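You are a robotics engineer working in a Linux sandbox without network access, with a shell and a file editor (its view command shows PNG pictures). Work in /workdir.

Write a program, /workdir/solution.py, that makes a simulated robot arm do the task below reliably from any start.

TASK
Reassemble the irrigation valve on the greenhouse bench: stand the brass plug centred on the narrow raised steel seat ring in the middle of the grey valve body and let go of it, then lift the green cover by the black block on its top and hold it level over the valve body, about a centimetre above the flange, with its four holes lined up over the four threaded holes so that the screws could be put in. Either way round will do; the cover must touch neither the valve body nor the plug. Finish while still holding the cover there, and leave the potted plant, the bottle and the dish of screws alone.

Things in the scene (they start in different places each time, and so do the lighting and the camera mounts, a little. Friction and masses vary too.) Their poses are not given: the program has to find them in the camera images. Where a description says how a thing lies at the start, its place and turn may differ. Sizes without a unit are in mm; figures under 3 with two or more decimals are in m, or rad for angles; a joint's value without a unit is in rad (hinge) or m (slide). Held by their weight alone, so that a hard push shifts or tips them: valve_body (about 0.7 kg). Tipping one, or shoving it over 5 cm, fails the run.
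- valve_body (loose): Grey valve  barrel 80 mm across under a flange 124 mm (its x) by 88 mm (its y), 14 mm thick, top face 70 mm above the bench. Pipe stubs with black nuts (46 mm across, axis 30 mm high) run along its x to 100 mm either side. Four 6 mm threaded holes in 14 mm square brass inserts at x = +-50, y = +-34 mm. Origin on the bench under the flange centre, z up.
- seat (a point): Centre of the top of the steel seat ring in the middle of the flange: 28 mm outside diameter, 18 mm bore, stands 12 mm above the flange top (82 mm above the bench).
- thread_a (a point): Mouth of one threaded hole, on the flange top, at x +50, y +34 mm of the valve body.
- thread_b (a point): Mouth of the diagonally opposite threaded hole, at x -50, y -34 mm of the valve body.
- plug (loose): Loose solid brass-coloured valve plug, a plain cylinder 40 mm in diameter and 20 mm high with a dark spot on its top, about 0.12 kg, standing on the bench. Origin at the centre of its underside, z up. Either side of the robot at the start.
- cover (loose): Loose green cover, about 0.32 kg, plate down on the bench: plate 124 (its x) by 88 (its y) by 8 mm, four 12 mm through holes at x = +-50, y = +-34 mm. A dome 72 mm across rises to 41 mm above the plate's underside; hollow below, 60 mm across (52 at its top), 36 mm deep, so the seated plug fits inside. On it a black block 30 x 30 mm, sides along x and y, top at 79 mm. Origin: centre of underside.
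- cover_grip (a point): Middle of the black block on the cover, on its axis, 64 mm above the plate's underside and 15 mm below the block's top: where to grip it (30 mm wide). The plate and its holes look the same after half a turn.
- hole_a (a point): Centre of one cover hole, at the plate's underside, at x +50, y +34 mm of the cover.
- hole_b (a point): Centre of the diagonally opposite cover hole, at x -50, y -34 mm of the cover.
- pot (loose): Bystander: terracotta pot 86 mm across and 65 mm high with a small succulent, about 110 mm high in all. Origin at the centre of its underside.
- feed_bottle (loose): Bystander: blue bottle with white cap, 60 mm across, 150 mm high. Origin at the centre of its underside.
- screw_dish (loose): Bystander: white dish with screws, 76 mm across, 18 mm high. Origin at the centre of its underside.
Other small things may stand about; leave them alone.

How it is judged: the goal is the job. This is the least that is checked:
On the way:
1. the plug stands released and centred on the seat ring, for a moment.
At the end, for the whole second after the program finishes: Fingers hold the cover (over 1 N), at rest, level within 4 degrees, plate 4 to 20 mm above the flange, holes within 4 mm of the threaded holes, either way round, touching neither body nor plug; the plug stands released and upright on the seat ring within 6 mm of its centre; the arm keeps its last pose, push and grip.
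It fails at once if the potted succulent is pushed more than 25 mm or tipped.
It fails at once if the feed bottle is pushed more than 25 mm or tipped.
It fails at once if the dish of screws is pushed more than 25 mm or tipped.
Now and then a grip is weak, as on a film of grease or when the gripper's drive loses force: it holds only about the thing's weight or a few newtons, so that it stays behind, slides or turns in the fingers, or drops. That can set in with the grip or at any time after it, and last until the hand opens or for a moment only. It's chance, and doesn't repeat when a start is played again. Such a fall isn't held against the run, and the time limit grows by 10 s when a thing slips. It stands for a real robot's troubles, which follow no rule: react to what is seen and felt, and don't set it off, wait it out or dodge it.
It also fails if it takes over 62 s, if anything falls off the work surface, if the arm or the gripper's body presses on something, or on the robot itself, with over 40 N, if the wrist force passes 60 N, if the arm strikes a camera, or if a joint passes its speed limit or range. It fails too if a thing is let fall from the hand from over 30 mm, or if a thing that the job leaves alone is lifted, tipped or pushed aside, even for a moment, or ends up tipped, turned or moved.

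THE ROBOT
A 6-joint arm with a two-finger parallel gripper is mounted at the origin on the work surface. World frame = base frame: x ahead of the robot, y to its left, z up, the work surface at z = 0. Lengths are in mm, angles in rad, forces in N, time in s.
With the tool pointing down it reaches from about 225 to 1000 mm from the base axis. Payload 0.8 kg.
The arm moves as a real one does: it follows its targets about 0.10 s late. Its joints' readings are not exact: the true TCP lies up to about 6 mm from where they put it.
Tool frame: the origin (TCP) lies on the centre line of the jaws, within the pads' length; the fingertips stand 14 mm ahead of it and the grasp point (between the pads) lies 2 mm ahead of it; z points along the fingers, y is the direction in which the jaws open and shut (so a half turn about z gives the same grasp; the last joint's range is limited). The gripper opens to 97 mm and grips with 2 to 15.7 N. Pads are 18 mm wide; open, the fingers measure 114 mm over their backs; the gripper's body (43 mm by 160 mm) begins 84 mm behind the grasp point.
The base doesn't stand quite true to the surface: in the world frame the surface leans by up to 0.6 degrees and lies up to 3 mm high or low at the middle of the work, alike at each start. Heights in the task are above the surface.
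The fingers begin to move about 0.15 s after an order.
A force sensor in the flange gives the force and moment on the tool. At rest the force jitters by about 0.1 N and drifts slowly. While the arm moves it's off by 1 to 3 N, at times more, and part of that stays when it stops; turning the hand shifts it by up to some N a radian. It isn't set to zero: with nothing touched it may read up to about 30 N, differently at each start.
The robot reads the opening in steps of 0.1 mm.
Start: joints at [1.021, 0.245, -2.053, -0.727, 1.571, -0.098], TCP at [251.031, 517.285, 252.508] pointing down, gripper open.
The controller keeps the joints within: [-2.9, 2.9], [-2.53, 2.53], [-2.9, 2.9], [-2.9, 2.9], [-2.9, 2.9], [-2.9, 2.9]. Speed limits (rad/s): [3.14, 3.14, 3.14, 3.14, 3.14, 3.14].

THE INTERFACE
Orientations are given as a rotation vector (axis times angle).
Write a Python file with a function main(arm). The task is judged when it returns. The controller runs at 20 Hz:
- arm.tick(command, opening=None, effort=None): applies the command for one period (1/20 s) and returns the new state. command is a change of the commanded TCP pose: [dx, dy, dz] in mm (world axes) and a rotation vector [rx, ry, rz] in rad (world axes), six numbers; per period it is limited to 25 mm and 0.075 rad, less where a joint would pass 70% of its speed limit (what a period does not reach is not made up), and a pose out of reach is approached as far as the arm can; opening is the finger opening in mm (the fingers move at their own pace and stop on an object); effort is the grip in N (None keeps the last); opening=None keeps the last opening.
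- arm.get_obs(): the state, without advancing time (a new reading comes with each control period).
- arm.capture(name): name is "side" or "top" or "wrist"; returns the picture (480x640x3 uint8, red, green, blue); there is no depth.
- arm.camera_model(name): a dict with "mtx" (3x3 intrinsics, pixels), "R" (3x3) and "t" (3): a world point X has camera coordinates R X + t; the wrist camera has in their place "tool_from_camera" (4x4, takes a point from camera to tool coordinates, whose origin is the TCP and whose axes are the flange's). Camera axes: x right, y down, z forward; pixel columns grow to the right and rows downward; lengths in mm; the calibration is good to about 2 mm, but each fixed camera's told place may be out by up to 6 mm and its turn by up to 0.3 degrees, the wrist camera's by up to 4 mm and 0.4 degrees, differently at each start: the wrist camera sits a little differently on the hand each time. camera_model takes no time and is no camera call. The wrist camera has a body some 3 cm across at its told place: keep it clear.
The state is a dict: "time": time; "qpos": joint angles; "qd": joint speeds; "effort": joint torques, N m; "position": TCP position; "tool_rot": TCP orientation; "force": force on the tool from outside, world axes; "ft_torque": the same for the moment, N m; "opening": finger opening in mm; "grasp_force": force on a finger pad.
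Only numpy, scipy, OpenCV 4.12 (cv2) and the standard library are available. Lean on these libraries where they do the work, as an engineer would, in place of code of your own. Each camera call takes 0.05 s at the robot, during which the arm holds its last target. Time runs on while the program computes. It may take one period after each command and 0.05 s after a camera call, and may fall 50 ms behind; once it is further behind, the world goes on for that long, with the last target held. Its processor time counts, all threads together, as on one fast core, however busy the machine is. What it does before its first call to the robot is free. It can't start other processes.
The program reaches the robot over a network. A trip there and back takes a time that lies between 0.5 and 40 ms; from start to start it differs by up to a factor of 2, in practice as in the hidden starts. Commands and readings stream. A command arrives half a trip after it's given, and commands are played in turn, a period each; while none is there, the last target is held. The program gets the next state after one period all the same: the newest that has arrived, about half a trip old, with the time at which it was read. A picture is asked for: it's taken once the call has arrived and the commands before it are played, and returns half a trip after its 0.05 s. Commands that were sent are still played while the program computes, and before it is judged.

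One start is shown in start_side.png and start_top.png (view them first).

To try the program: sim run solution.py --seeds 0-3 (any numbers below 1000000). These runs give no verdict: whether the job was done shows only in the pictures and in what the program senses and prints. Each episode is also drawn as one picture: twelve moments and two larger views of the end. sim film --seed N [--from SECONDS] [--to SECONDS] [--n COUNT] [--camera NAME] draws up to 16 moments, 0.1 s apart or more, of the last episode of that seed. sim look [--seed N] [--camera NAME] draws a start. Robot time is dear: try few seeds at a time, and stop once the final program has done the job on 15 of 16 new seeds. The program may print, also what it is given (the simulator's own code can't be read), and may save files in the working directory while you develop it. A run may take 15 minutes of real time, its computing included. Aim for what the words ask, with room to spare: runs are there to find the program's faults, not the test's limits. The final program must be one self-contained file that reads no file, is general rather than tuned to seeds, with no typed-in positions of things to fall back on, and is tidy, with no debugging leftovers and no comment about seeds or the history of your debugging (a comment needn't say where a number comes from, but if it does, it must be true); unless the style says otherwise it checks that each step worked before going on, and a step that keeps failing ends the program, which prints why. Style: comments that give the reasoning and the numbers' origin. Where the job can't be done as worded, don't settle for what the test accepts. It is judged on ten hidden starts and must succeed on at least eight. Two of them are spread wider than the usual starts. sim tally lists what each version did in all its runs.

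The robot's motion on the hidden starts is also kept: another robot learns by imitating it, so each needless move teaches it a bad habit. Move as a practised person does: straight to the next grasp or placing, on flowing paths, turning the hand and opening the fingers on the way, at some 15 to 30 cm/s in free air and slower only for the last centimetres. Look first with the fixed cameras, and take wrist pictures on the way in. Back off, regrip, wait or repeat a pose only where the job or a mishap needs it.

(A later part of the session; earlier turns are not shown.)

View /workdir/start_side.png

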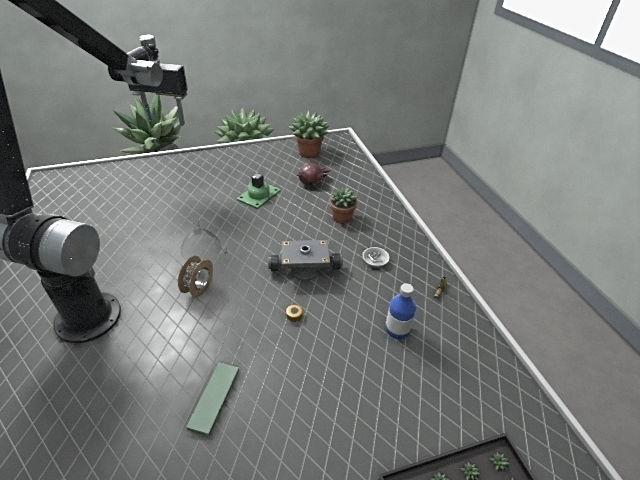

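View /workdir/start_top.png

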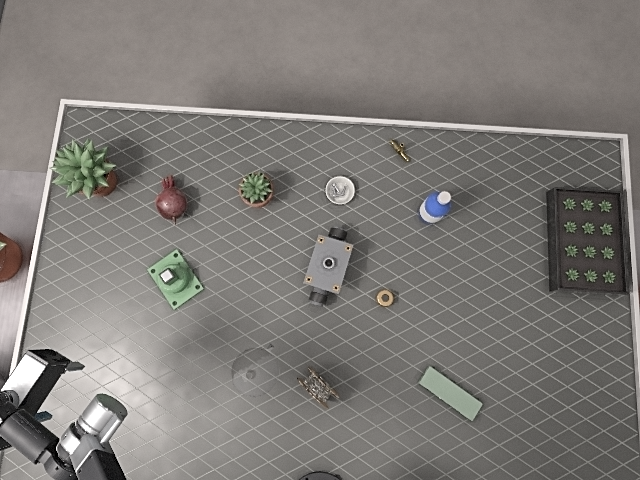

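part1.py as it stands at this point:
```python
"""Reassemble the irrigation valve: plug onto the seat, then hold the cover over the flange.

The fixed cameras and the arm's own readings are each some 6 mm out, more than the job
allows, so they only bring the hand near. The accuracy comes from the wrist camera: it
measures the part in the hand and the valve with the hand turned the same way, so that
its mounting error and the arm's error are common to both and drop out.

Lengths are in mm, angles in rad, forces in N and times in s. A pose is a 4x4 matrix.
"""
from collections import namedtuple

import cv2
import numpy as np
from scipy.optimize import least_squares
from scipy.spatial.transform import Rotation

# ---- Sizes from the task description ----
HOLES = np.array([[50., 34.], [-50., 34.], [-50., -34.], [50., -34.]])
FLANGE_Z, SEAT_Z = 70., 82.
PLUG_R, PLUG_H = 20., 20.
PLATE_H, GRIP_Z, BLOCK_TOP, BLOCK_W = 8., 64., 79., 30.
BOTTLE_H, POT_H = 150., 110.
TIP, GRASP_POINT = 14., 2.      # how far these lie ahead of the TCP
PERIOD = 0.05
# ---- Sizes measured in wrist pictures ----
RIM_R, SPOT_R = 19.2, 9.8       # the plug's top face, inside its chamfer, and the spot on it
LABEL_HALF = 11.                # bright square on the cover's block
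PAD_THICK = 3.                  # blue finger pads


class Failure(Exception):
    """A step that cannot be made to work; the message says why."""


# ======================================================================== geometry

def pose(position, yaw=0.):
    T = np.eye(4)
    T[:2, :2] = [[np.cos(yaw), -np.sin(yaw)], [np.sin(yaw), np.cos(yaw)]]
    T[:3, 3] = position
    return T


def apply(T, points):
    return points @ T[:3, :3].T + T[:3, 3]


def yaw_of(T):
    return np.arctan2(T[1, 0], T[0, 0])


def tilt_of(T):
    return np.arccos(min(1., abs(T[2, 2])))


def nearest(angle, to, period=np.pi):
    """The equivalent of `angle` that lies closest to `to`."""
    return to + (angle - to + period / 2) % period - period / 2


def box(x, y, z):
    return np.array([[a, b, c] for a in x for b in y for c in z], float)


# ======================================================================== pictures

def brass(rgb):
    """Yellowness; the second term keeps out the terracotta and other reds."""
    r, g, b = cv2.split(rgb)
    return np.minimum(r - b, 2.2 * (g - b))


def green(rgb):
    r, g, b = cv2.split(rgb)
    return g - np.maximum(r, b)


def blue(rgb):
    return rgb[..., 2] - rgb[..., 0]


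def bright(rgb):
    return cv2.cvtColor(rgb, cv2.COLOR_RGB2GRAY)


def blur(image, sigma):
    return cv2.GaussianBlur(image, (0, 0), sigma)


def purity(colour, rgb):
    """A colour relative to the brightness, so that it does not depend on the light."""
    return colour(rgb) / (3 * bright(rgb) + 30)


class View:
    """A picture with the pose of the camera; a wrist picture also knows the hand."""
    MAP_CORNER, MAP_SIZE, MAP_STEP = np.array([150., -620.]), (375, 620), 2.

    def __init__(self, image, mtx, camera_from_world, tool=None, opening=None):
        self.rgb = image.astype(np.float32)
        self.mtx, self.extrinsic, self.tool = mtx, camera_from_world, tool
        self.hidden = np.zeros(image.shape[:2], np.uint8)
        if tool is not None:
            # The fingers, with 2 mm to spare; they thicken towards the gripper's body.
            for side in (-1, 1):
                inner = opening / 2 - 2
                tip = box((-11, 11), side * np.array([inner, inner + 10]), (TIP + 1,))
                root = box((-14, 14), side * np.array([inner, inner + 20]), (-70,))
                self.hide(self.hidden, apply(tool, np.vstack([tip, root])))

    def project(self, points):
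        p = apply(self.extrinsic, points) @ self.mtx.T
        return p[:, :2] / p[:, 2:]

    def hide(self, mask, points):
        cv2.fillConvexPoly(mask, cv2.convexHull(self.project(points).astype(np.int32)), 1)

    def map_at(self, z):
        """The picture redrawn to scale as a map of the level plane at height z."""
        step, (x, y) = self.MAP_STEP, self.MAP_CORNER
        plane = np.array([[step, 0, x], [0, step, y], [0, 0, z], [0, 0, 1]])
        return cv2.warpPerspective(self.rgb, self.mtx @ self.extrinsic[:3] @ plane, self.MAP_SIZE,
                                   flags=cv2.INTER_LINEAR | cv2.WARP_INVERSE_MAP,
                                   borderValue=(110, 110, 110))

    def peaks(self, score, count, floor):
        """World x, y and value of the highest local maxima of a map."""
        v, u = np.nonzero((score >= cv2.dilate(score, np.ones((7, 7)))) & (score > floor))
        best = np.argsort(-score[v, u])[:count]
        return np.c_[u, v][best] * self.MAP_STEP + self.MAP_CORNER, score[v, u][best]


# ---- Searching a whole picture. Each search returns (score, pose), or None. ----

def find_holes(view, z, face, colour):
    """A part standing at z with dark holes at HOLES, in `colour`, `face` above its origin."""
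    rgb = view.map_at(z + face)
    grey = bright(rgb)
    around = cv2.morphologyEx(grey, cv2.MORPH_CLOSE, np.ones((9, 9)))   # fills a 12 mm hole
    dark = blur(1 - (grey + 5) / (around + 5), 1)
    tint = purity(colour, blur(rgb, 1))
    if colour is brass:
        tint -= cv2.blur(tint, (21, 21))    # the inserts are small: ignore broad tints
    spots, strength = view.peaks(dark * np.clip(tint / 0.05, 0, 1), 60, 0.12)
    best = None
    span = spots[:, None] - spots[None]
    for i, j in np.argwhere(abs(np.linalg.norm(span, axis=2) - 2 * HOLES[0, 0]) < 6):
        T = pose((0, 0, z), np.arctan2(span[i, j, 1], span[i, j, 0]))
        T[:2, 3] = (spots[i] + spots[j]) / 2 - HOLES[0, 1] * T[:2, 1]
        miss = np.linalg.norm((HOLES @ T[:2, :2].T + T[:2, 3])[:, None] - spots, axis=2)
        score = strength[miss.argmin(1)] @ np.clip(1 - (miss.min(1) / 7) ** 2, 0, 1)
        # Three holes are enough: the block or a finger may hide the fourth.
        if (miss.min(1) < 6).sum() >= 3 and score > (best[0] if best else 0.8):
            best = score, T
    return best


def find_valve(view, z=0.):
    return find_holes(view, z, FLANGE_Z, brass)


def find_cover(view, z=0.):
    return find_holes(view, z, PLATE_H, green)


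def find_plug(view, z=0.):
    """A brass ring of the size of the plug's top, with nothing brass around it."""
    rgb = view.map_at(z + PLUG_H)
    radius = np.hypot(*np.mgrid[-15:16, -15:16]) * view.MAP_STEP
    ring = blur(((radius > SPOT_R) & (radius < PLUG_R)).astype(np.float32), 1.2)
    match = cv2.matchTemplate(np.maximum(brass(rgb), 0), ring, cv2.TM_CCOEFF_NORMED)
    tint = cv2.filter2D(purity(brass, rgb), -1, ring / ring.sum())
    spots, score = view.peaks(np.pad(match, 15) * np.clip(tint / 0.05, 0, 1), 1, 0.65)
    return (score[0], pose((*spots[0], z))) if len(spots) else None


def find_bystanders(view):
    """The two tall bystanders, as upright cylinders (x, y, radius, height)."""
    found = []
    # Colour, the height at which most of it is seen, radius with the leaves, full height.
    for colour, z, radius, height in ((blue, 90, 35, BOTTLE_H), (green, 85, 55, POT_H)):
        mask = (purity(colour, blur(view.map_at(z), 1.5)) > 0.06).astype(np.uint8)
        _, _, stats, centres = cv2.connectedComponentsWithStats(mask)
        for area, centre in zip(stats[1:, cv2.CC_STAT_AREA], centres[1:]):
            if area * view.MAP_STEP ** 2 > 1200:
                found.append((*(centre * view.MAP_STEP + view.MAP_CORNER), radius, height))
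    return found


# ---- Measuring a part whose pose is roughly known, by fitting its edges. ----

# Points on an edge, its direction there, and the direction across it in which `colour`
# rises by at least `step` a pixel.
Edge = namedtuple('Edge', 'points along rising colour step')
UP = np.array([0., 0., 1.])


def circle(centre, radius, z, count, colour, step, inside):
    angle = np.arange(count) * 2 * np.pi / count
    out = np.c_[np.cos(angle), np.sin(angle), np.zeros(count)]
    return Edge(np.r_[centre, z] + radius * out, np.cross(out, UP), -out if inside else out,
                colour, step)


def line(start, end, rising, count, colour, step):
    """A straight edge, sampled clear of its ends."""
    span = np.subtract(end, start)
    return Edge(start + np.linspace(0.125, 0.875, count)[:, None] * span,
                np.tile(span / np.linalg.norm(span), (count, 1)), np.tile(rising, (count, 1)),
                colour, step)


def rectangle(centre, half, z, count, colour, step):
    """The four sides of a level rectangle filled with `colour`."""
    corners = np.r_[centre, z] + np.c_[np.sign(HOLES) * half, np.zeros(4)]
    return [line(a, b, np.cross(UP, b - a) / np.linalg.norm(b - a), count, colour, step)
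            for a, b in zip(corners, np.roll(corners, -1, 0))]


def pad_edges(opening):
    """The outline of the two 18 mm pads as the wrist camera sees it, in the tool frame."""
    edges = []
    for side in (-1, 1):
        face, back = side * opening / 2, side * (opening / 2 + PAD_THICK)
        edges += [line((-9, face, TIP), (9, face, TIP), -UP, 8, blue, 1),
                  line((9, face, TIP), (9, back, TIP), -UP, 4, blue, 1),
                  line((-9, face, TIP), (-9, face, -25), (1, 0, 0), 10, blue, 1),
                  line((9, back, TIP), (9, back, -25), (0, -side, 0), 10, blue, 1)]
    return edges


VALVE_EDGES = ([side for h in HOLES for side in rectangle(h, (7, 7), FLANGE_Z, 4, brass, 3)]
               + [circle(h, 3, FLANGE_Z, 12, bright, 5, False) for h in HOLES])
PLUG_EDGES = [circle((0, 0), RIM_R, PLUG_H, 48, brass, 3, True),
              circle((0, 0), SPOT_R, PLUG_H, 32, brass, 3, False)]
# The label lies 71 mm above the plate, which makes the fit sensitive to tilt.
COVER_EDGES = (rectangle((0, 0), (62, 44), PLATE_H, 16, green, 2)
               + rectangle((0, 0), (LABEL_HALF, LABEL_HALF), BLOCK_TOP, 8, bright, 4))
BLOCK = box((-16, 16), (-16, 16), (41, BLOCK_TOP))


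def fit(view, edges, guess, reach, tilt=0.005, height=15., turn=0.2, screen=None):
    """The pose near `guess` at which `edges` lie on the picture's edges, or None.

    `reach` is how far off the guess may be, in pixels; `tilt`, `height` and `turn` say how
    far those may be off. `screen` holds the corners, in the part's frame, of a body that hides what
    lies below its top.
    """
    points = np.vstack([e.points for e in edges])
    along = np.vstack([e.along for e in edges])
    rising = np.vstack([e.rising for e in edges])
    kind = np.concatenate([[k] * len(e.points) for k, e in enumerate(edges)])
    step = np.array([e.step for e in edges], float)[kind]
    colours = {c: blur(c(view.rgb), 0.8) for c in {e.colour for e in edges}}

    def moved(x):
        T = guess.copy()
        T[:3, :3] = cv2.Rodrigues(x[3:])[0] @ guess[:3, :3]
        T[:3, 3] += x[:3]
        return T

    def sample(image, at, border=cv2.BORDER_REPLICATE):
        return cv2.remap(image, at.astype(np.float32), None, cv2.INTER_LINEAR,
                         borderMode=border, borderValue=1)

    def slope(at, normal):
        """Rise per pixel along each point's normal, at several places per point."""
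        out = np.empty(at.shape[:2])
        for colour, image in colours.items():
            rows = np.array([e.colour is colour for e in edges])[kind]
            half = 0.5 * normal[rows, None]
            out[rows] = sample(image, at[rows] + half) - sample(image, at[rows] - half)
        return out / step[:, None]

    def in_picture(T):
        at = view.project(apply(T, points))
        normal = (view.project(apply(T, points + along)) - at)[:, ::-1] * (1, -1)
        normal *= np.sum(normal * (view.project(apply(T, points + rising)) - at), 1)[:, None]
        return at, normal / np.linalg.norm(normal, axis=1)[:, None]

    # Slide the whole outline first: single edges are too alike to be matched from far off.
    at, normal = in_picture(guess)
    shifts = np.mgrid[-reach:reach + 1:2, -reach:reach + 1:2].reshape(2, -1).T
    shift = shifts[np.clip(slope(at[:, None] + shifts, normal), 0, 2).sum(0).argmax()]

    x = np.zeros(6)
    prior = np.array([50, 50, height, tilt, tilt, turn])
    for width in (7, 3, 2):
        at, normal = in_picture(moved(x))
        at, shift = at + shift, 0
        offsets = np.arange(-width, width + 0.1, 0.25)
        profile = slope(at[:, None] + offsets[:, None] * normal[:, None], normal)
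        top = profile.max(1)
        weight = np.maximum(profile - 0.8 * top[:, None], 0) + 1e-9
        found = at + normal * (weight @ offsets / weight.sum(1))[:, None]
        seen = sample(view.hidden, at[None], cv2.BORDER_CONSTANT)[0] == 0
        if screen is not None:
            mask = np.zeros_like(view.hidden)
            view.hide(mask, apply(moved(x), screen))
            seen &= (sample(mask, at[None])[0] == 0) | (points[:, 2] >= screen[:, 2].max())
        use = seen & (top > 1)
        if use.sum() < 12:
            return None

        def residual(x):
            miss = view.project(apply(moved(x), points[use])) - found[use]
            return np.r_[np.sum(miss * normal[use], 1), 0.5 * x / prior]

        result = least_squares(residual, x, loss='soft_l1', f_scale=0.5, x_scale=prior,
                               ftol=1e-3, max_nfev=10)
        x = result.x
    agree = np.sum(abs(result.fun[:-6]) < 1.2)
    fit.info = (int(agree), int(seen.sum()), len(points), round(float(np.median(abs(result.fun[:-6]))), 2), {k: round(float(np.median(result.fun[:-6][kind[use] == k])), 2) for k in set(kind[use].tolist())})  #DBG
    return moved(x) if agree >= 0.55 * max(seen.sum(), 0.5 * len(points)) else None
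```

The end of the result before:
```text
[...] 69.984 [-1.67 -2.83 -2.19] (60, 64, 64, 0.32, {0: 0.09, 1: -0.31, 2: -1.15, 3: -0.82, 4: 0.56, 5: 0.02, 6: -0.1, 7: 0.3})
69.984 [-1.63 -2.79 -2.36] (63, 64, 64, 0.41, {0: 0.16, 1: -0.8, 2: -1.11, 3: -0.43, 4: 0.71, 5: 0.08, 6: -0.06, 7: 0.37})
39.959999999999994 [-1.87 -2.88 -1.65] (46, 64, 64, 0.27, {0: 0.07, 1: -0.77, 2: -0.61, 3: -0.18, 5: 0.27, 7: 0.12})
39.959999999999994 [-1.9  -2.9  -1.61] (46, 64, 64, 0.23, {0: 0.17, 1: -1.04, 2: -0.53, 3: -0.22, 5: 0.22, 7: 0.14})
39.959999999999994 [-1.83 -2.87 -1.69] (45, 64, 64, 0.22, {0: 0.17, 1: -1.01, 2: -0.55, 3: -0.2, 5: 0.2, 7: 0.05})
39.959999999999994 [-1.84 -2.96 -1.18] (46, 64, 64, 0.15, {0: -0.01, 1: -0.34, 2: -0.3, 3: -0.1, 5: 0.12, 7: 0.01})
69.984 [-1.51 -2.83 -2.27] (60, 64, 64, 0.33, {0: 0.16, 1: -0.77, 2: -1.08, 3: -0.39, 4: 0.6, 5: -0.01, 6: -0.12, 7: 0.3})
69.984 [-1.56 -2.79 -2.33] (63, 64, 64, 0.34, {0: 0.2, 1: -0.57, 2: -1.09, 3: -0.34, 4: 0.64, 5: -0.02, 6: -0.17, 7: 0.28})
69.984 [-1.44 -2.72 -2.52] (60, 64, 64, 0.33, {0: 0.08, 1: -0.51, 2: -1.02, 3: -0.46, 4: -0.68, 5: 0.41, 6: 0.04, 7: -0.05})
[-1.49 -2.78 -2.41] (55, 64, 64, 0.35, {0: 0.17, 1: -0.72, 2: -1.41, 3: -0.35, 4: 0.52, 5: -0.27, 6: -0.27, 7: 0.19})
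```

```bash
cd /workdir; for s in $(seq 2 17); do sim look --seed $s --camera wrist; done | tail -1; cat > t2.py <<'E'
from part1 import *
import pickle,glob
np.set_printoptions(precision=2,suppress=True,linewidth=200)
m=pickle.load(open(sorted(glob.glob('d/s*.pkl'))[-1],'rb'))['m'];A=[]
for i in range(7,24):
    im=cv2.imread(f'pics/look_{i}.png')
    if im is None: continue
    v=View(im[...,::-1],m['mtx'],np.linalg.inv(m['tool_from_camera']))
    r=fit(v,pad_edges(96.55),np.eye(4),16,tilt=1e-4,turn=.005,height=3);print(None if r is None else r[:3,3],fit.info)
    if r is not None:A.append(r[:3,3])
print(np.mean(A,0),np.std(A,0))
E
python3 t2.py; ls pics
```

```text
picture: /workdir/pics/look_23.png
[-1.49 -2.78 -2.41] (55, 64, 64, 0.35, {0: 0.17, 1: -0.72, 2: -1.41, 3: -0.35, 4: 0.52, 5: -0.27, 6: -0.27, 7: 0.19})
[-2.58  0.58 -1.04] (62, 64, 64, 0.27, {0: 0.18, 1: -0.35, 2: -1.1, 3: -0.38, 4: 0.27, 5: -0.06, 6: -0.2, 7: 0.02})
[ 0.54  0.09 -3.64] (62, 64, 64, 0.32, {0: 0.08, 1: -0.32, 2: -1.12, 3: -0.47, 4: 0.65, 5: -0.22, 6: -0.25, 7: 0.05})
[ 0.8  -0.03  1.09] (55, 64, 64, 0.4, {0: 0.07, 1: -0.43, 2: -1.42, 3: -0.38, 4: 0.61, 5: -0.56, 6: -0.38, 7: 0.13})
[3.15 0.89 0.07] (60, 64, 64, 0.33, {0: 0.24, 1: -0.39, 2: -1.16, 3: -0.3, 4: 0.23, 5: -0.31, 6: -0.52, 7: -0.11})
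[-0.26  1.31 -3.29] (53, 64, 64, 0.36, {0: 0.07, 1: -0.37, 2: -1.43, 3: -0.72, 4: 0.37, 5: -0.43, 6: -0.28, 7: 0.11})
[-0.13 -1.05 -2.62] (55, 64, 64, 0.29, {0: 0.11, 1: -0.52, 2: -1.4, 3: -0.42, 4: 0.55, 5: -0.22, 6: -0.19, 7: 0.2})
[-0.76 -1.34 -2.38] (62, 64, 64, 0.35, {0: 0.18, 1: -0.62, 2: -1.14, 3: -0.37, 4: 0.19, 5: -0.2, 6: -0.38, 7: -0.0})
[ 0.25  1.53 -2.53] (62, 64, 64, 0.3, {0: 0.19, 1: -0.29, 2: -1.01, 3: -0.33, 4: 0.23, 5: -0.28, 6: -0.38, 7: -0.02})
[-2.07 -2.64  0.03] (57, 64, 64, 0.4, {0: 0.22, 1: -0.51, 2: -1.26, 3: -0.27, 4: 0.49, 5: -0.36, 6: -0.46, 7: -0.07})
[-3.    1.2  -0.14] (57, 64, 64, 0.32, {0: 0.27, 1: -0.73, 2: -1.24, 3: -0.24, 4: 0.28, 5: -0.34, 6: -0.36, 7: -0.05})
[ 1.19 -0.31 -4.33] (54, 64, 64, 0.42, {0: -0.01, 1: -0.12, 2: -1.32, 3: -0.75, 4: 0.64, 5: -0.44, 6: -0.32, 7: 0.08})
[ 0.16  2.03 -3.33] (62, 64, 64, 0.3, {0: 0.22, 1: -0.32, 2: -1.07, 3: -0.37, 4: 0.2, 5: -0.14, 6: -0.33, 7: -0.09})
[-1.6   0.9  -2.41] (54, 64, 64, 0.33, {0: 0.08, 1: -0.33, 2: -1.41, 3: -0.55, 4: 0.57, 5: -0.29, 6: -0.1, 7: 0.26})
[ 0.34 -3.61 -4.25] (54, 64, 64, 0.44, {0: 0.03, 1: -0.1, 2: -1.74, 3: -0.97, 4: 0.72, 5: -0.31, 6: -0.19, 7: 0.19})
[-2.24 -0.63 -3.7 ] (53, 64, 64, 0.3, {0: 0.07, 1: -0.4, 2: -1.52, 3: -0.83, 4: 0.46, 5: -0.32, 6: -0.28, 7: 0.07})
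[ 2.61 -0.71 -4.05] (61, 64, 64, 0.34, {0: 0.31, 1: -0.52, 2: -1.12, 3: -0.27, 4: 0.2, 5: -0.28, 6: -0.4, 7: -0.06})
[-0.3  -0.27 -2.29] [1.68 1.57 1.64]
film_13_1.png
look_1.png
look_10.png
look_11.png
look_12.png
look_13.png
look_14.png
look_15.png
look_16.png
look_17.png
look_18.png
look_19.png
look_2.png
look_20.png
look_21.png
look_22.png
look_23.png
look_3.png
look_4.png
look_5.png
look_6.png
look_7.png
look_8.png
look_9.png
```

```bash
cd /workdir; cat > t2.py <<'E'
from part1 import *
import pickle,glob
np.set_printoptions(precision=2,suppress=True,linewidth=200)
m=pickle.load(open(sorted(glob.glob('d/s*.pkl'))[-1],'rb'))['m']
V=[View(cv2.imread(f'pics/look_{i}.png')[...,::-1],m['mtx'],np.linalg.inv(m['tool_from_camera'])) for i in range(7,24)]
def pe(opening,h,f,t,tip):
    edges = []
    for side in (-1, 1):
        face, back = side * (opening / 2+f), side * (opening / 2 + t)
        edges += [line((-h, face, tip), (h, face, tip), -UP, 8, blue, 1),
                  line((h, face, tip), (h, back, tip), -UP, 4, blue, 1),
                  line((-h, face, tip), (-h, face, -25), (1, 0, 0), 10, blue, 1),
                  line((h, back, tip), (h, back, -25), (0, -side, 0), 10, blue, 1)]
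    return edges
for p in [(9,0,3,14),(8.5,0,3,14),(8.5,.3,3.3,14),(8.5,.4,3.5,14),(8.5,.3,3.5,13.5),(8.5,.5,3.5,13.5),(8.3,.3,3.3,13.5),(8.5,.2,3.2,13)]:
    A=[];B=[];C=[]
    for v in V:
        r=fit(v,pe(96.55,*p),np.eye(4),16,tilt=1e-4,turn=.005,height=3);A.append(r[:3,3]);B.append(fit.info[3]);C.append([fit.info[4].get(k,0) for k in range(8)])
    print(p,np.mean(A,0),np.std(A,0),np.mean(B).round(2),np.mean(C,0),np.linalg.norm(A,axis=1).max().round(1))
E
python3 t2.py
```

```text
(9, 0, 3, 14) [-0.3  -0.27 -2.29] [1.68 1.57 1.64] 0.34 [ 0.15 -0.41 -1.29 -0.47  0.42 -0.3  -0.31  0.05] 5.6
(8.5, 0, 3, 14) [ 0.01 -0.34 -2.14] [1.68 1.57 1.71] 0.25 [ 0.06 -0.17 -0.12 -0.14  0.18 -0.08  0.28  0.48] 5.5
(8.5, 0.3, 3.3, 14) [-0.38 -0.46 -1.18] [1.69 1.59 1.72] 0.26 [ 0.04 -0.12  0.01 -0.08  0.17 -0.06  0.36  0.54] 4.9
(8.5, 0.4, 3.5, 14) [-0.56 -0.51 -0.81] [1.7  1.59 1.74] 0.23 [ 0.01 -0.04  0.01 -0.14  0.11 -0.01  0.32  0.41] 4.8
(8.5, 0.3, 3.5, 13.5) [-0.48 -0.49 -0.58] [1.7  1.58 1.74] 0.19 [-0.01  0.01 -0.1  -0.24  0.06  0.04  0.22  0.26] 4.6
(8.5, 0.5, 3.5, 13.5) [-0.64 -0.54 -0.05] [1.7  1.59 1.74] 0.27 [ 0.03 -0.09  0.1  -0.04  0.15 -0.05  0.42  0.58] 4.5
(8.3, 0.3, 3.3, 13.5) [-0.28 -0.47 -0.59] [1.7  1.59 1.74] 0.34 [-0.06  0.09  0.46  0.13  0.09 -0.    0.67  0.66] 4.6
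(8.5, 0.2, 3.2, 13) [-0.25 -0.42 -0.51] [1.69 1.58 1.74] 0.25 [ 0.04 -0.14 -0.02 -0.12  0.17 -0.07  0.33  0.52] 4.5
```

```bash
cd /workdir; python3 - <<'E'
s=open('part1.py').read()
def rep(a,b):
    global s
    assert s.count(a)==1,a
    s=s.replace(a,b)
a=s.index('def pad_edges');b=s.index('VALVE_EDGES =')
s=s[:a]+'''def pad_edges(opening):
    """The outline of the two blue pads as the wrist camera sees it, in the tool frame."""
    x, tip, edges = PAD_HALF, PAD_TIP, []
    for side in (-1, 1):
        face, back = side * (opening / 2 + PAD_DEPTH)
        edges += [line((-x, face, tip), (x, face, tip), -UP, 8, blue, 1),
                  line((x, face, tip), (x, back, tip), -UP, 4, blue, 1),
                  line((-x, face, tip), (-x, face, -25), (1, 0, 0), 10, blue, 1),
                  line((x, back, tip), (x, back, -25), (0, -side, 0), 10, blue, 1)]
    return edges


'''+s[b:]
rep('''PAD_THICK = 3.                  # blue finger pads
''','''PAD_HALF, PAD_TIP = 8.5, 13.5   # the blue of a finger pad: its half width and its far end,
PAD_DEPTH = np.array([0.3, 3.5])    # and where it begins and ends behind the gripping face
''')
rep("RIM_R, SPOT_R = 19.2, 9.8 ","RIM_R, SPOT_R = 19.2, 9.7 ")
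rep("(blue, 90, 35, BOTTLE_H)","(blue, 90, 35, BOTTLE_H)")
rep("> 0.06).astype","> 0.06).astype")
rep(", {k: round(float(np.median(result.fun[:-6][kind[use] == k])), 2) for k in set(kind[use].tolist())})",")")
open('part1.py','w').write(s)
E
cat > part2.py <<'E'


def measure_valve(view, guess):
    return fit(view, VALVE_EDGES, guess, 28, tilt=0.01)


def measure_plug(view, guess, tilt=0.005):
    return fit(view, PLUG_EDGES, guess, 32, tilt=tilt, turn=0.01)


def measure_cover(view, guess):
    return fit(view, COVER_EDGES, guess, 28, tilt=0.1, screen=BLOCK)


# ======================================================================== the arm

FAST, NEAR, TOUCH = 280., 130., 15.     # mm/s: in free air, near things, feeling for contact
TURN_RATE = 1.2                         # rad/s; the controller allows 1.5
GRIP = 15.                              # nearly the gripper's most; both parts are solid
JAWS_OPEN = 64.                         # 12 mm to spare on each side of the plug
TRAVEL_Z = 130.                         # what travels passes this high, over the small clutter
DOWN = np.diag([1., -1., -1., 1.])      # the tool pointing down at yaw 0


class Slipped(Exception):
    """The fingers have lost what they held."""


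class Bumped(Exception):
    """The hand has met something where the way should be free."""


def tool_pose(q):
    """Pose of the tool for q = (x, y, z, yaw, lean about world x, lean about world y)."""
    T = pose(q[:3], q[3]) @ DOWN
    T[:3, :3] = Rotation.from_rotvec((q[4], q[5], 0)).as_matrix() @ T[:3, :3]
    return T


def coordinates(T, yaw_near):
    """The inverse of tool_pose."""
    yaw = nearest(yaw_of(T), yaw_near, 2 * np.pi)
    return np.r_[T[:3, 3], yaw, T[1, 2], -T[0, 2]]


def sensed_pose(position, rotation):
    T = pose(position)
    T[:3, :3] = rotation.as_matrix()
    return T


def stroke(change, speed, ramp=0.4):
    """The steps, one a period, of a straight move that speeds up and slows down smoothly."""
    cruise = max(np.linalg.norm(change[:3]) / speed, np.linalg.norm(change[3:]) / TURN_RATE)
    shape = np.convolve(np.ones(max(1, int(np.ceil(cruise / PERIOD)))),
                        np.sin(np.linspace(0, np.pi, round(ramp / PERIOD) + 2)[1:-1]))
    return np.outer(shape / shape.sum(), change)


def vertical(dz):
    return np.array([0, 0, dz, 0, 0, 0.])


def periods_within(steps, distance):
    """For how many periods a stroke stays within `distance` of where it began."""
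    return int(np.sum(np.linalg.norm(np.cumsum(steps[:, :3], 0), axis=1) < distance))


class Hand:
    """Plays overlapping strokes, whose sum is one flowing path, and takes the pictures."""

    def __init__(self, arm):
        self.arm, self.state = arm, arm.get_obs()
        self.q = coordinates(self.tool(), self.state['qpos'][0])
        self.queue = np.zeros((0, 6))
        self.opening = self.state['opening']
        self.holding = None             # width of the part in the fingers
        self.wrist = arm.camera_model('wrist')
        self.mount = np.array(self.wrist['tool_from_camera'])

    def tool(self):
        return sensed_pose(self.state['position'], Rotation.from_rotvec(self.state['tool_rot']))

    def goal(self):
        """Where the queued strokes end."""
        return self.q + self.queue.sum(0)

    def add(self, steps, delay=0):
        delay = max(delay, 0)
        end = delay + len(steps)
        self.queue = np.pad(self.queue, ((0, max(0, end - len(self.queue))), (0, 0)))
        self.queue[delay:end] += steps

    def aim(self, q, speed=NEAR):
        """Bend the path to end at q. The sideways part is quick, so that the last stretch
        is straight down."""
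        change = q - self.goal()
        self.add(stroke(change - vertical(change[2]), NEAR, 0.25))
        self.add(stroke(vertical(change[2]), speed, 0.35))

    def brake(self):
        self.queue = self.queue[:3] * np.array([[0.7], [0.4], [0.15]])[:len(self.queue)]

    def step(self):
        before = tool_pose(self.q)
        self.q, self.queue = self.q + self.queue[:1].sum(0), self.queue[1:]
        after = tool_pose(self.q)
        turn = Rotation.from_matrix(after[:3, :3] @ before[:3, :3].T).as_rotvec()
        self.state = self.arm.tick(np.r_[after[:3, 3] - before[:3, 3], turn], self.opening, GRIP)
        if self.holding and self.state['opening'] < self.holding - 8:
            self.holding = None
            self.brake()
            raise Slipped

    def run(self, leave=0, guard=None):
        """Play the queue up to its last `leave` periods. With a guard, stop when the force
        changes by more than that."""
        free = self.state['force']
        while len(self.queue) > leave:
            self.step()
            if guard and np.linalg.norm(self.state['force'] - free) > guard:
                self.queue = self.queue[:0]
                raise Bumped

    def wait(self, done, limit):
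        for _ in range(round(limit / PERIOD)):
            if done():
                break
            self.step()

    def settle(self, tolerance):
        """Let the arm catch up with its target."""
        self.run()
        self.wait(lambda: np.linalg.norm(self.state['position'] - self.q[:3]) < tolerance, 0.6)

    def grip(self, width):
        self.opening = 0.
        self.wait(lambda: self.state['grasp_force'] > 0.6 * GRIP, 0.9)
        if abs(self.state['opening'] - width) > 4:
            raise Slipped
        self.holding = width

    def release(self):
        self.holding, self.opening = None, JAWS_OPEN
        self.wait(lambda: self.state['opening'] > JAWS_OPEN - 12, 1.2)

    def touch_down(self, depth):
        """Sink slowly, by `depth` at most, until the held part is borne. Says if it was."""
        self.add(stroke(vertical(-depth), TOUCH, 0.1), len(self.queue) - 3)
        self.run(round(depth / TOUCH / PERIOD))
        free = [self.state['force'][2]]
        while len(self.queue):
            self.step()
            # 3 N is more than the sensor is off by in a slow move.
            if self.state['force'][2] > np.median(free) + 3:
                # The target has run ahead of the arm: take that back, to end the push.
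                self.queue = stroke(vertical(self.state['position'][2] - self.q[2]), NEAR, 0.1)
                return True
            free.append(self.state['force'][2])
        return False

    def look(self, camera='wrist'):
        before = self.state
        image = self.arm.capture(camera)
        self.state = after = self.arm.get_obs()
        if camera != 'wrist':
            model = self.arm.camera_model(camera)
            return View(image, model['mtx'], np.block([[model['R'], model['t'][:, None]], [0, 0, 0, 1]]))
        # The picture is from 0.05 s before the call's end, between the two readings.
        share = np.clip(1 - 0.05 / max(after['time'] - before['time'], 1e-3), 0, 1)
        turns = Rotation.from_rotvec([before['tool_rot'], after['tool_rot']])
        tool = sensed_pose((1 - share) * before['position'] + share * after['position'],
                           turns.mean([1 - share, share]))
        return View(image, self.wrist['mtx'], np.linalg.inv(tool @ self.mount), tool, after['opening'])

    def calibrate(self):
        """Correct the wrist camera's told place (up to 4 mm out) by where it sees the pads.
        This only centres the grips better, so the told place will do if they are not seen."""
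        view = View(self.arm.capture('wrist'), self.wrist['mtx'], np.linalg.inv(self.mount))
        pads = fit(view, pad_edges(self.state['opening']), np.eye(4), 16, tilt=1e-4, height=3, turn=0.005)
        print('pads', None if pads is None else pads[:3, 3], fit.info)  #DBG
        if pads is not None and np.linalg.norm(pads[:3, 3]) < 7:
            self.mount[:3, 3] -= pads[:3, 3]


# ======================================================================== the job

PLUG_HANG = 20.     # TCP above the plug's underside: fingertips 6 mm clear, 14 mm of pad on it
COVER_HANG = GRIP_Z + GRASP_POINT
GAP = 11.           # "about a centimetre", and near the middle of the allowed 4 to 20 mm
TRIES = 4
LOOK_EARLY = 2      # periods: pictures are taken as a stroke fades out, before the arm stops

# Upright cylinders (x, y, radius, height) that enclose each part.
VALVE_BODY = ([(x, y, 28, FLANGE_Z) for x in (-44, 0, 44) for y in (-24, 24)]
              + [(-80, 0, 30, 53), (80, 0, 30, 53), (0, 0, 14, SEAT_Z)])
COVER_BODY = [(-25, 0, 57, PLATE_H), (25, 0, 57, PLATE_H), (0, 0, 36, 41), (0, 0, 22, BLOCK_TOP)]
# The open hand at yaw 0, with the height of each piece's lower end above the TCP:
# fingertips, upper fingers, body and camera.
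HAND_BODY = np.array([(0, y, 12, -TIP) for y in (-37, 37)] + [(0, y, 16, 35) for y in (-44, 44)]
                     + [(0, y, 30, 70) for y in (-60, -30, 0, 30, 60)] + [(67, -18, 25, 115)], float)


def placed(cylinders, T):
    out = np.array(cylinders, float)
    out[:, [0, 1, 3]] = apply(T, out[:, [0, 1, 3]])
    return out


def flat_distance(a, b):
    return np.linalg.norm((a[:3, 3] - b[:3, 3])[:2])


class Job:
    def __init__(self, arm):
        self.hand = Hand(arm)
        self.survey()

    def log(self, text):
        print(f"{self.hand.state['time']:5.1f} s  {text}")

    def survey(self):
        """Find everything with the top camera; the side camera is the fallback."""
        self.hand.calibrate()
        top = self.hand.look('top')
        for name, find in (('valve', find_valve), ('plug', find_plug), ('cover', find_cover)):
            found = find(top) or find(self.hand.look('side'))
            if found is None:
                raise Failure(f'neither fixed camera shows the {name}')
            setattr(self, name, found[1])
        # The cover is green too, but it is no bystander.
        self.bystanders = np.reshape([b for b in find_bystanders(top)
                                      if np.linalg.norm(b[:2] - self.cover[:2, 3]) > 60], (-1, 4))
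        # Of the valve's two like ends, the hand works with its camera over the far one.
        self.valve = pose(self.valve[:3, 3], nearest(yaw_of(self.valve), self.bearing(self.valve)))

    @staticmethod
    def bearing(T):
        return np.arctan2(T[1, 3], T[0, 3])

    # ---- moving about ----

    def travel(self, goal, hang, radius, clear):
        """Queue an arc to `goal`: up, across and down, overlapped. What moves reaches `hang`
        below the TCP and `radius` around it, and rises by `clear` before it goes sideways."""
        hand = self.hand
        start = hand.goal()
        across = goal - start
        across[2] = 0
        if np.linalg.norm(across[:2]) < 20 and goal[2] > start[2] - 20:
            ceiling = goal[2]
        else:
            way = start[:2] + np.linspace(0, 1, 50)[:, None] * across[:2]
            tall = [h + 20 for x, y, r, h in self.bystanders
                    if np.linalg.norm(way - (x, y), axis=1).min() < r + radius + 10]
            ceiling = max(goal[2], max([TRAVEL_Z] + tall) + hang)
        sweep = stroke(across, FAST)
        begin = len(hand.queue)
        if ceiling > start[2]:
            rise = stroke(vertical(ceiling - start[2]), FAST)
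            hand.add(rise, begin)
            begin += max(0, periods_within(rise, min(clear, ceiling - start[2] - 5)) - periods_within(sweep, 6))
        else:
            glide = np.linalg.norm(sweep, axis=1)
            hand.add(np.outer(glide / max(glide.sum(), 1e-9), vertical(ceiling - start[2])), begin)
        hand.add(sweep, begin)
        # Start down for the last 60 mm across, and end no sooner than the sweep does.
        fall = stroke(vertical(goal[2] - hand.goal()[2]), 0.7 * FAST)
        early = min(periods_within(sweep[::-1], 60), len(fall) - 1)
        hand.add(fall, begin + len(sweep) - early)

    def search(self, name, find, heights):
        """Find a part that is not where it was thought to be. It may lie on the bench or on
        the valve. First look from above the spot, then draw back to clear the top view."""
        hand = self.hand
        hand.opening = JAWS_OPEN
        hand.run()
        here = hand.goal()
        above = np.r_[here[:2], max(here[2], 170), here[3], 0, 0]
        aside = np.r_[here[:2] * 290 / np.linalg.norm(here[:2]), 280, here[3], 0, 0]
        for spot, cameras in ((above, ('wrist', 'top')), (aside, ('top', 'wrist', 'side'))):
            self.travel(spot, TIP, 45, 100)
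            hand.settle(3)
            for camera in cameras:
                view = hand.look(camera)
                found = [f for f in (find(view, z) for z in heights)
                         if f and (f[1][2, 3] == 0 or flat_distance(f[1], self.valve) < 75)]
                if found:
                    return max(found, key=lambda f: f[0])[1]
        raise Failure(f'the {name} is not to be seen lying flat anywhere')

    def pick(self, part, yaw, measure, hang, top, width, turns):
        """Come down on a part, correct the aim by a wrist picture on the way, and grip it.
        With `turns`, the hand's yaw follows the part's. Returns the part's pose."""
        hand = self.hand
        hand.opening = JAWS_OPEN
        # The picture is taken with the fingertips 35 mm above the part, in time to correct.
        over = np.r_[part[:2, 3], part[2, 3] + top + TIP + 35, yaw, 0, 0]
        if np.linalg.norm(hand.goal()[:2] - over[:2]) > 40:
            self.travel(over, TIP, 45, 28)
        else:
            hand.aim(over, FAST)
        hand.run(LOOK_EARLY)
        seen = measure(hand.look(), part)
        print('pick', part[:3, 3], None if seen is None else seen[:3, 3], fit.info)  #DBG
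        if seen is None:
            raise Slipped
        grasp = apply(seen, hang * UP)
        hand.aim(np.r_[grasp, nearest(yaw_of(seen), yaw) if turns else yaw, 0, 0])
        # The fingers start 0.15 s late, so they are told to close as the stroke ends.
        hand.run(guard=12)
        hand.grip(width)
        return seen

    # ---- the plug ----

    def plug_yaw(self):
        """The plug is round, so grip it at the yaw that needs the least turning and keeps
        the fingers, the gripper's body and the camera 25 mm clear of its neighbours."""
        things = np.vstack([placed(VALVE_BODY, self.valve), placed(COVER_BODY, self.cover), self.bystanders])
        things = things[things[:, 3] > self.plug[2, 3] + 5]
        final, now = yaw_of(self.valve), self.hand.goal()[3]

        def cost(yaw):
            body = placed(HAND_BODY, pose(self.plug[:3, 3] + PLUG_HANG * UP, yaw))[:, None]
            room = np.linalg.norm(body[..., :2] - things[:, :2], axis=2) - body[..., 2] - things[:, 2]
            room = room[body[..., 3] < things[:, 3] + 10].min(initial=25)
            return (25 - room) / 5 + (yaw - final) ** 2 + 0.3 * (yaw - now) ** 2

        return min(self.bearing(self.plug) + np.linspace(-1.6, 1.6, 33), key=cost)

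    def seat_plug(self):
        """One try at standing the plug on the seat. Says if it now stands there."""
        hand = self.hand
        self.plug = self.pick(self.plug, self.plug_yaw(), measure_plug, PLUG_HANG, PLUG_H, 2 * PLUG_R, False)
        held = np.linalg.inv(hand.tool()) @ self.plug
        # Sink to 30 mm above the seat; from there the inserts show around plug and fingers.
        over = np.r_[self.valve[:2, 3], self.valve[2, 3] + SEAT_Z + PLUG_HANG + 30, yaw_of(self.valve), 0, 0]
        self.travel(over, PLUG_HANG, 35, SEAT_Z - self.plug[2, 3])
        hand.run(LOOK_EARLY)
        view = hand.look()
        self.valve = self.seen_valve(view)
        plug = measure_plug(view, view.tool @ held)
        print('held plug', held[:3, 3], None if plug is None else (np.linalg.inv(view.tool) @ plug)[:3, 3], fit.info)  #DBG
        if plug is not None:
            held = np.linalg.inv(view.tool) @ plug
        q = np.r_[0, 0, 0, yaw_of(self.valve), 0, 0]
        # Stop 3 mm short, about twice the pictures' error in height, and feel for the rest.
        q[:3] = apply(self.valve, (SEAT_Z + 3) * UP) - apply(tool_pose(q), held[:3, 3])
        hand.aim(q, 0.7 * NEAR)
        touched = hand.touch_down(12)
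        print('touch', touched, hand.state['position'] - q[:3], hand.state['force'])  #DBG
        if not touched:
            self.log('the plug did not meet the seat at the expected height')
        hand.release()
        view = hand.look()
        self.valve = self.seen_valve(view)
        seat = self.valve @ pose(SEAT_Z * UP)
        plug = measure_plug(view, seat)
        if plug is None:
            raise Slipped
        self.plug = plug
        off = (np.linalg.inv(seat) @ plug)[:3, 3]
        self.log(f'plug released {np.hypot(*off[:2]):.1f} mm from the centre of the seat')
        print(off, fit.info)  #DBG
        return np.hypot(*off[:2]) < 3.5 and abs(off[2]) < 6

    def seen_valve(self, view):
        valve = measure_valve(view, self.valve)
        print('valve', self.valve[:3, 3], None if valve is None else valve[:3, 3], fit.info)  #DBG
        return self.valve if valve is None else valve

    # ---- the cover ----

    def hold_cover(self):
        """One try at bringing the cover over the flange. Says if it is now held there."""
        hand = self.hand
        # Grip with the cover's length along the tool's x, so that the hand ends up turned as
        # it was when it measured the valve. Either way round will do: take the nearer one,
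        # unless that brings the last joint near its limit.
        yaw = nearest(yaw_of(self.cover), yaw_of(self.valve))
        if abs(yaw - self.bearing(self.cover)) > 2.3:
            yaw = nearest(yaw, self.bearing(self.cover))
        self.cover = pose(self.cover[:3, 3], yaw)
        self.cover = self.pick(self.cover, yaw, measure_cover, COVER_HANG, BLOCK_TOP, BLOCK_W, True)
        gripped = held = np.linalg.inv(hand.tool()) @ self.cover

        def hand_for(gap):
            T = self.valve @ pose((FLANGE_Z + gap) * UP) @ np.linalg.inv(held)
            return coordinates(T, yaw_of(self.valve))

        over = hand_for(TRAVEL_Z - FLANGE_Z - 5)
        self.travel(over, COVER_HANG, 76, SEAT_Z - self.cover[2, 3])
        hand.run(LOOK_EARLY)
        view = hand.look()
        held = np.linalg.inv(view.tool) @ measure_cover(view, view.tool @ held)
        print('held', gripped[:3, 3], held[:3, 3], np.degrees(tilt_of(held)), fit.info)  #DBG
        hand.aim(hand_for(GAP), 0.7 * NEAR)
        hand.run(guard=12)
        hand.settle(0.7)
        view = hand.look()
        cover = measure_cover(view, view.tool @ held)
        rel = np.linalg.inv(self.valve) @ cover
        print('final', rel[:3, 3], np.degrees([yaw_of(rel), tilt_of(rel)]), fit.info)  #DBG
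        return True

    def repeat(self, attempt, name, find, heights):
        for _ in range(TRIES):
            try:
                if attempt():
                    return
            except (Slipped, Bumped) as trouble:
                self.log(f'{name}: {type(trouble).__name__}')
                setattr(self, name, self.search(name, find, heights))
        raise Failure(f'the {name} could not be put in place in {TRIES} tries')


def main(arm):
    try:
        job = Job(arm)
        job.repeat(job.seat_plug, 'plug', find_plug, (0, FLANGE_Z, SEAT_Z))
        job.repeat(job.hold_cover, 'cover', find_cover, (0, FLANGE_Z))
    except Failure as failure:
        print('Stopped:', failure)
E
cat > wrap.py <<'E'


import pickle, time, traceback
np.set_printoptions(precision=2, suppress=True, linewidth=200)
_main = main
class Rec:
    def __init__(s, arm): s.a=arm; s.log=[]; s.pics=[]
    def tick(s,c,opening=None,effort=None):
        o=s.a.tick(c,opening,effort); s.log.append((np.array(c),opening,o)); return o
    def get_obs(s): return s.a.get_obs()
    def camera_model(s,n): return s.a.camera_model(n)
    def capture(s,n):
        o=s.a.get_obs(); im=s.a.capture(n); s.pics.append((n,im,o,s.a.get_obs())); return im
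def main(arm):
    r=Rec(arm)
    try: _main(r)
    except Exception: print(traceback.format_exc())
    r.capture('wrist')
    for i in range(18): r.tick(np.zeros(6))
    for c in ('wrist','side','top'): r.capture(c)
    f='d/r%d.pkl'%(time.time()*10%1e7); print(f)
    pickle.dump(dict(log=r.log,pics=r.pics,m={c:arm.camera_model(c) for c in ('wrist','top','side')}),open(f,'wb'))
E
cat part1.py part2.py wrap.py > dev.py; sim run dev.py --seeds 1-2
```

```text
seed 1: ran (15.82 s, 0.07 s of it while the program computed)
  peaks (forces smoothed over 0.04 s; joint_speed as a share of its limit): {'wrist_N': 7.92, 'joint_speed': 0.28}
  printed:
    pads [-1.69 -3.01 -0.6 ] (64, 64, 64, 0.18)
    pick [368. 292.   0.] [377.45 287.44   0.2 ] (80, 80, 80, 0.27)
    valve [553.21 163.59   0.  ] [564.02 156.84   2.58] (83, 104, 112, 0.21)
    held plug [-0.12 -0.05 20.62] [-0.07  0.47 20.53] (55, 60, 80, 0.5)
    touch True [ 2.34  0.62 -2.35] [-3.26 -6.78  2.99]
    valve [564.02 156.84   2.58] [564.37 156.18   2.76] (95, 95, 112, 0.2)
      5.9 s  plug released 3.4 mm from the centre of the seat
    [ 3.35 -0.62  0.89] (79, 80, 80, 0.35)
    pick [ 493.13 -297.75    0.  ] [ 503.07 -310.42    5.36] (92, 92, 96, 0.13)
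    held [ 0.14  0.95 66.57] [-0.04  0.95 67.1 ] 1.1571599963112285 (62, 62, 96, 0.1)
    final [ 0.41  0.39 81.42] [-0.04  0.13] (62, 62, 96, 0.13)
    d/r2142936.pkl
seed 2: ran (15.26 s, 0.08 s of it while the program computed)
  peaks (forces smoothed over 0.04 s; joint_speed as a share of its limit): {'wrist_N': 7.17, 'joint_speed': 0.27}
  printed:
    pads [-2.81  0.38  0.83] (64, 64, 64, 0.19)
    pick [546. 362.   0.] [544.77 364.55   2.62] (79, 80, 80, 0.29)
    valve [600.44 -37.18   0.  ] [598.64 -35.19   6.23] (66, 84, 112, 0.22)
    held plug [ 0.57 -0.04 19.92] [ 0.84  0.36 19.65] (56, 62, 80, 0.42)
    touch True [ 1.    0.27 -3.2 ] [-2.88 -2.88 -4.3 ]
    valve [598.64 -35.19   6.23] [599.1  -39.55   4.21] (95, 98, 112, 0.18)
      6.8 s  plug released 1.8 mm from the centre of the seat
    [ 1.78 -0.13  1.28] (76, 80, 80, 0.35)
    pick [ 445.7  -242.62    0.  ] [ 443.26 -246.93    4.61] (92, 92, 96, 0.07)
    held [ 1.22  0.7  66.56] [ 1.68  0.45 68.37] 1.6537990134311844 (65, 65, 96, 0.13)
    final [-0.14  0.58 81.56] [-0.06  0.01] (65, 65, 96, 0.07)
    d/r2142969.pkl
seed 1 drawn, picture: /workdir/pics/film_15_1.png
seed 2 drawn, picture: /workdir/pics/film_15_2.png
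2 run
```

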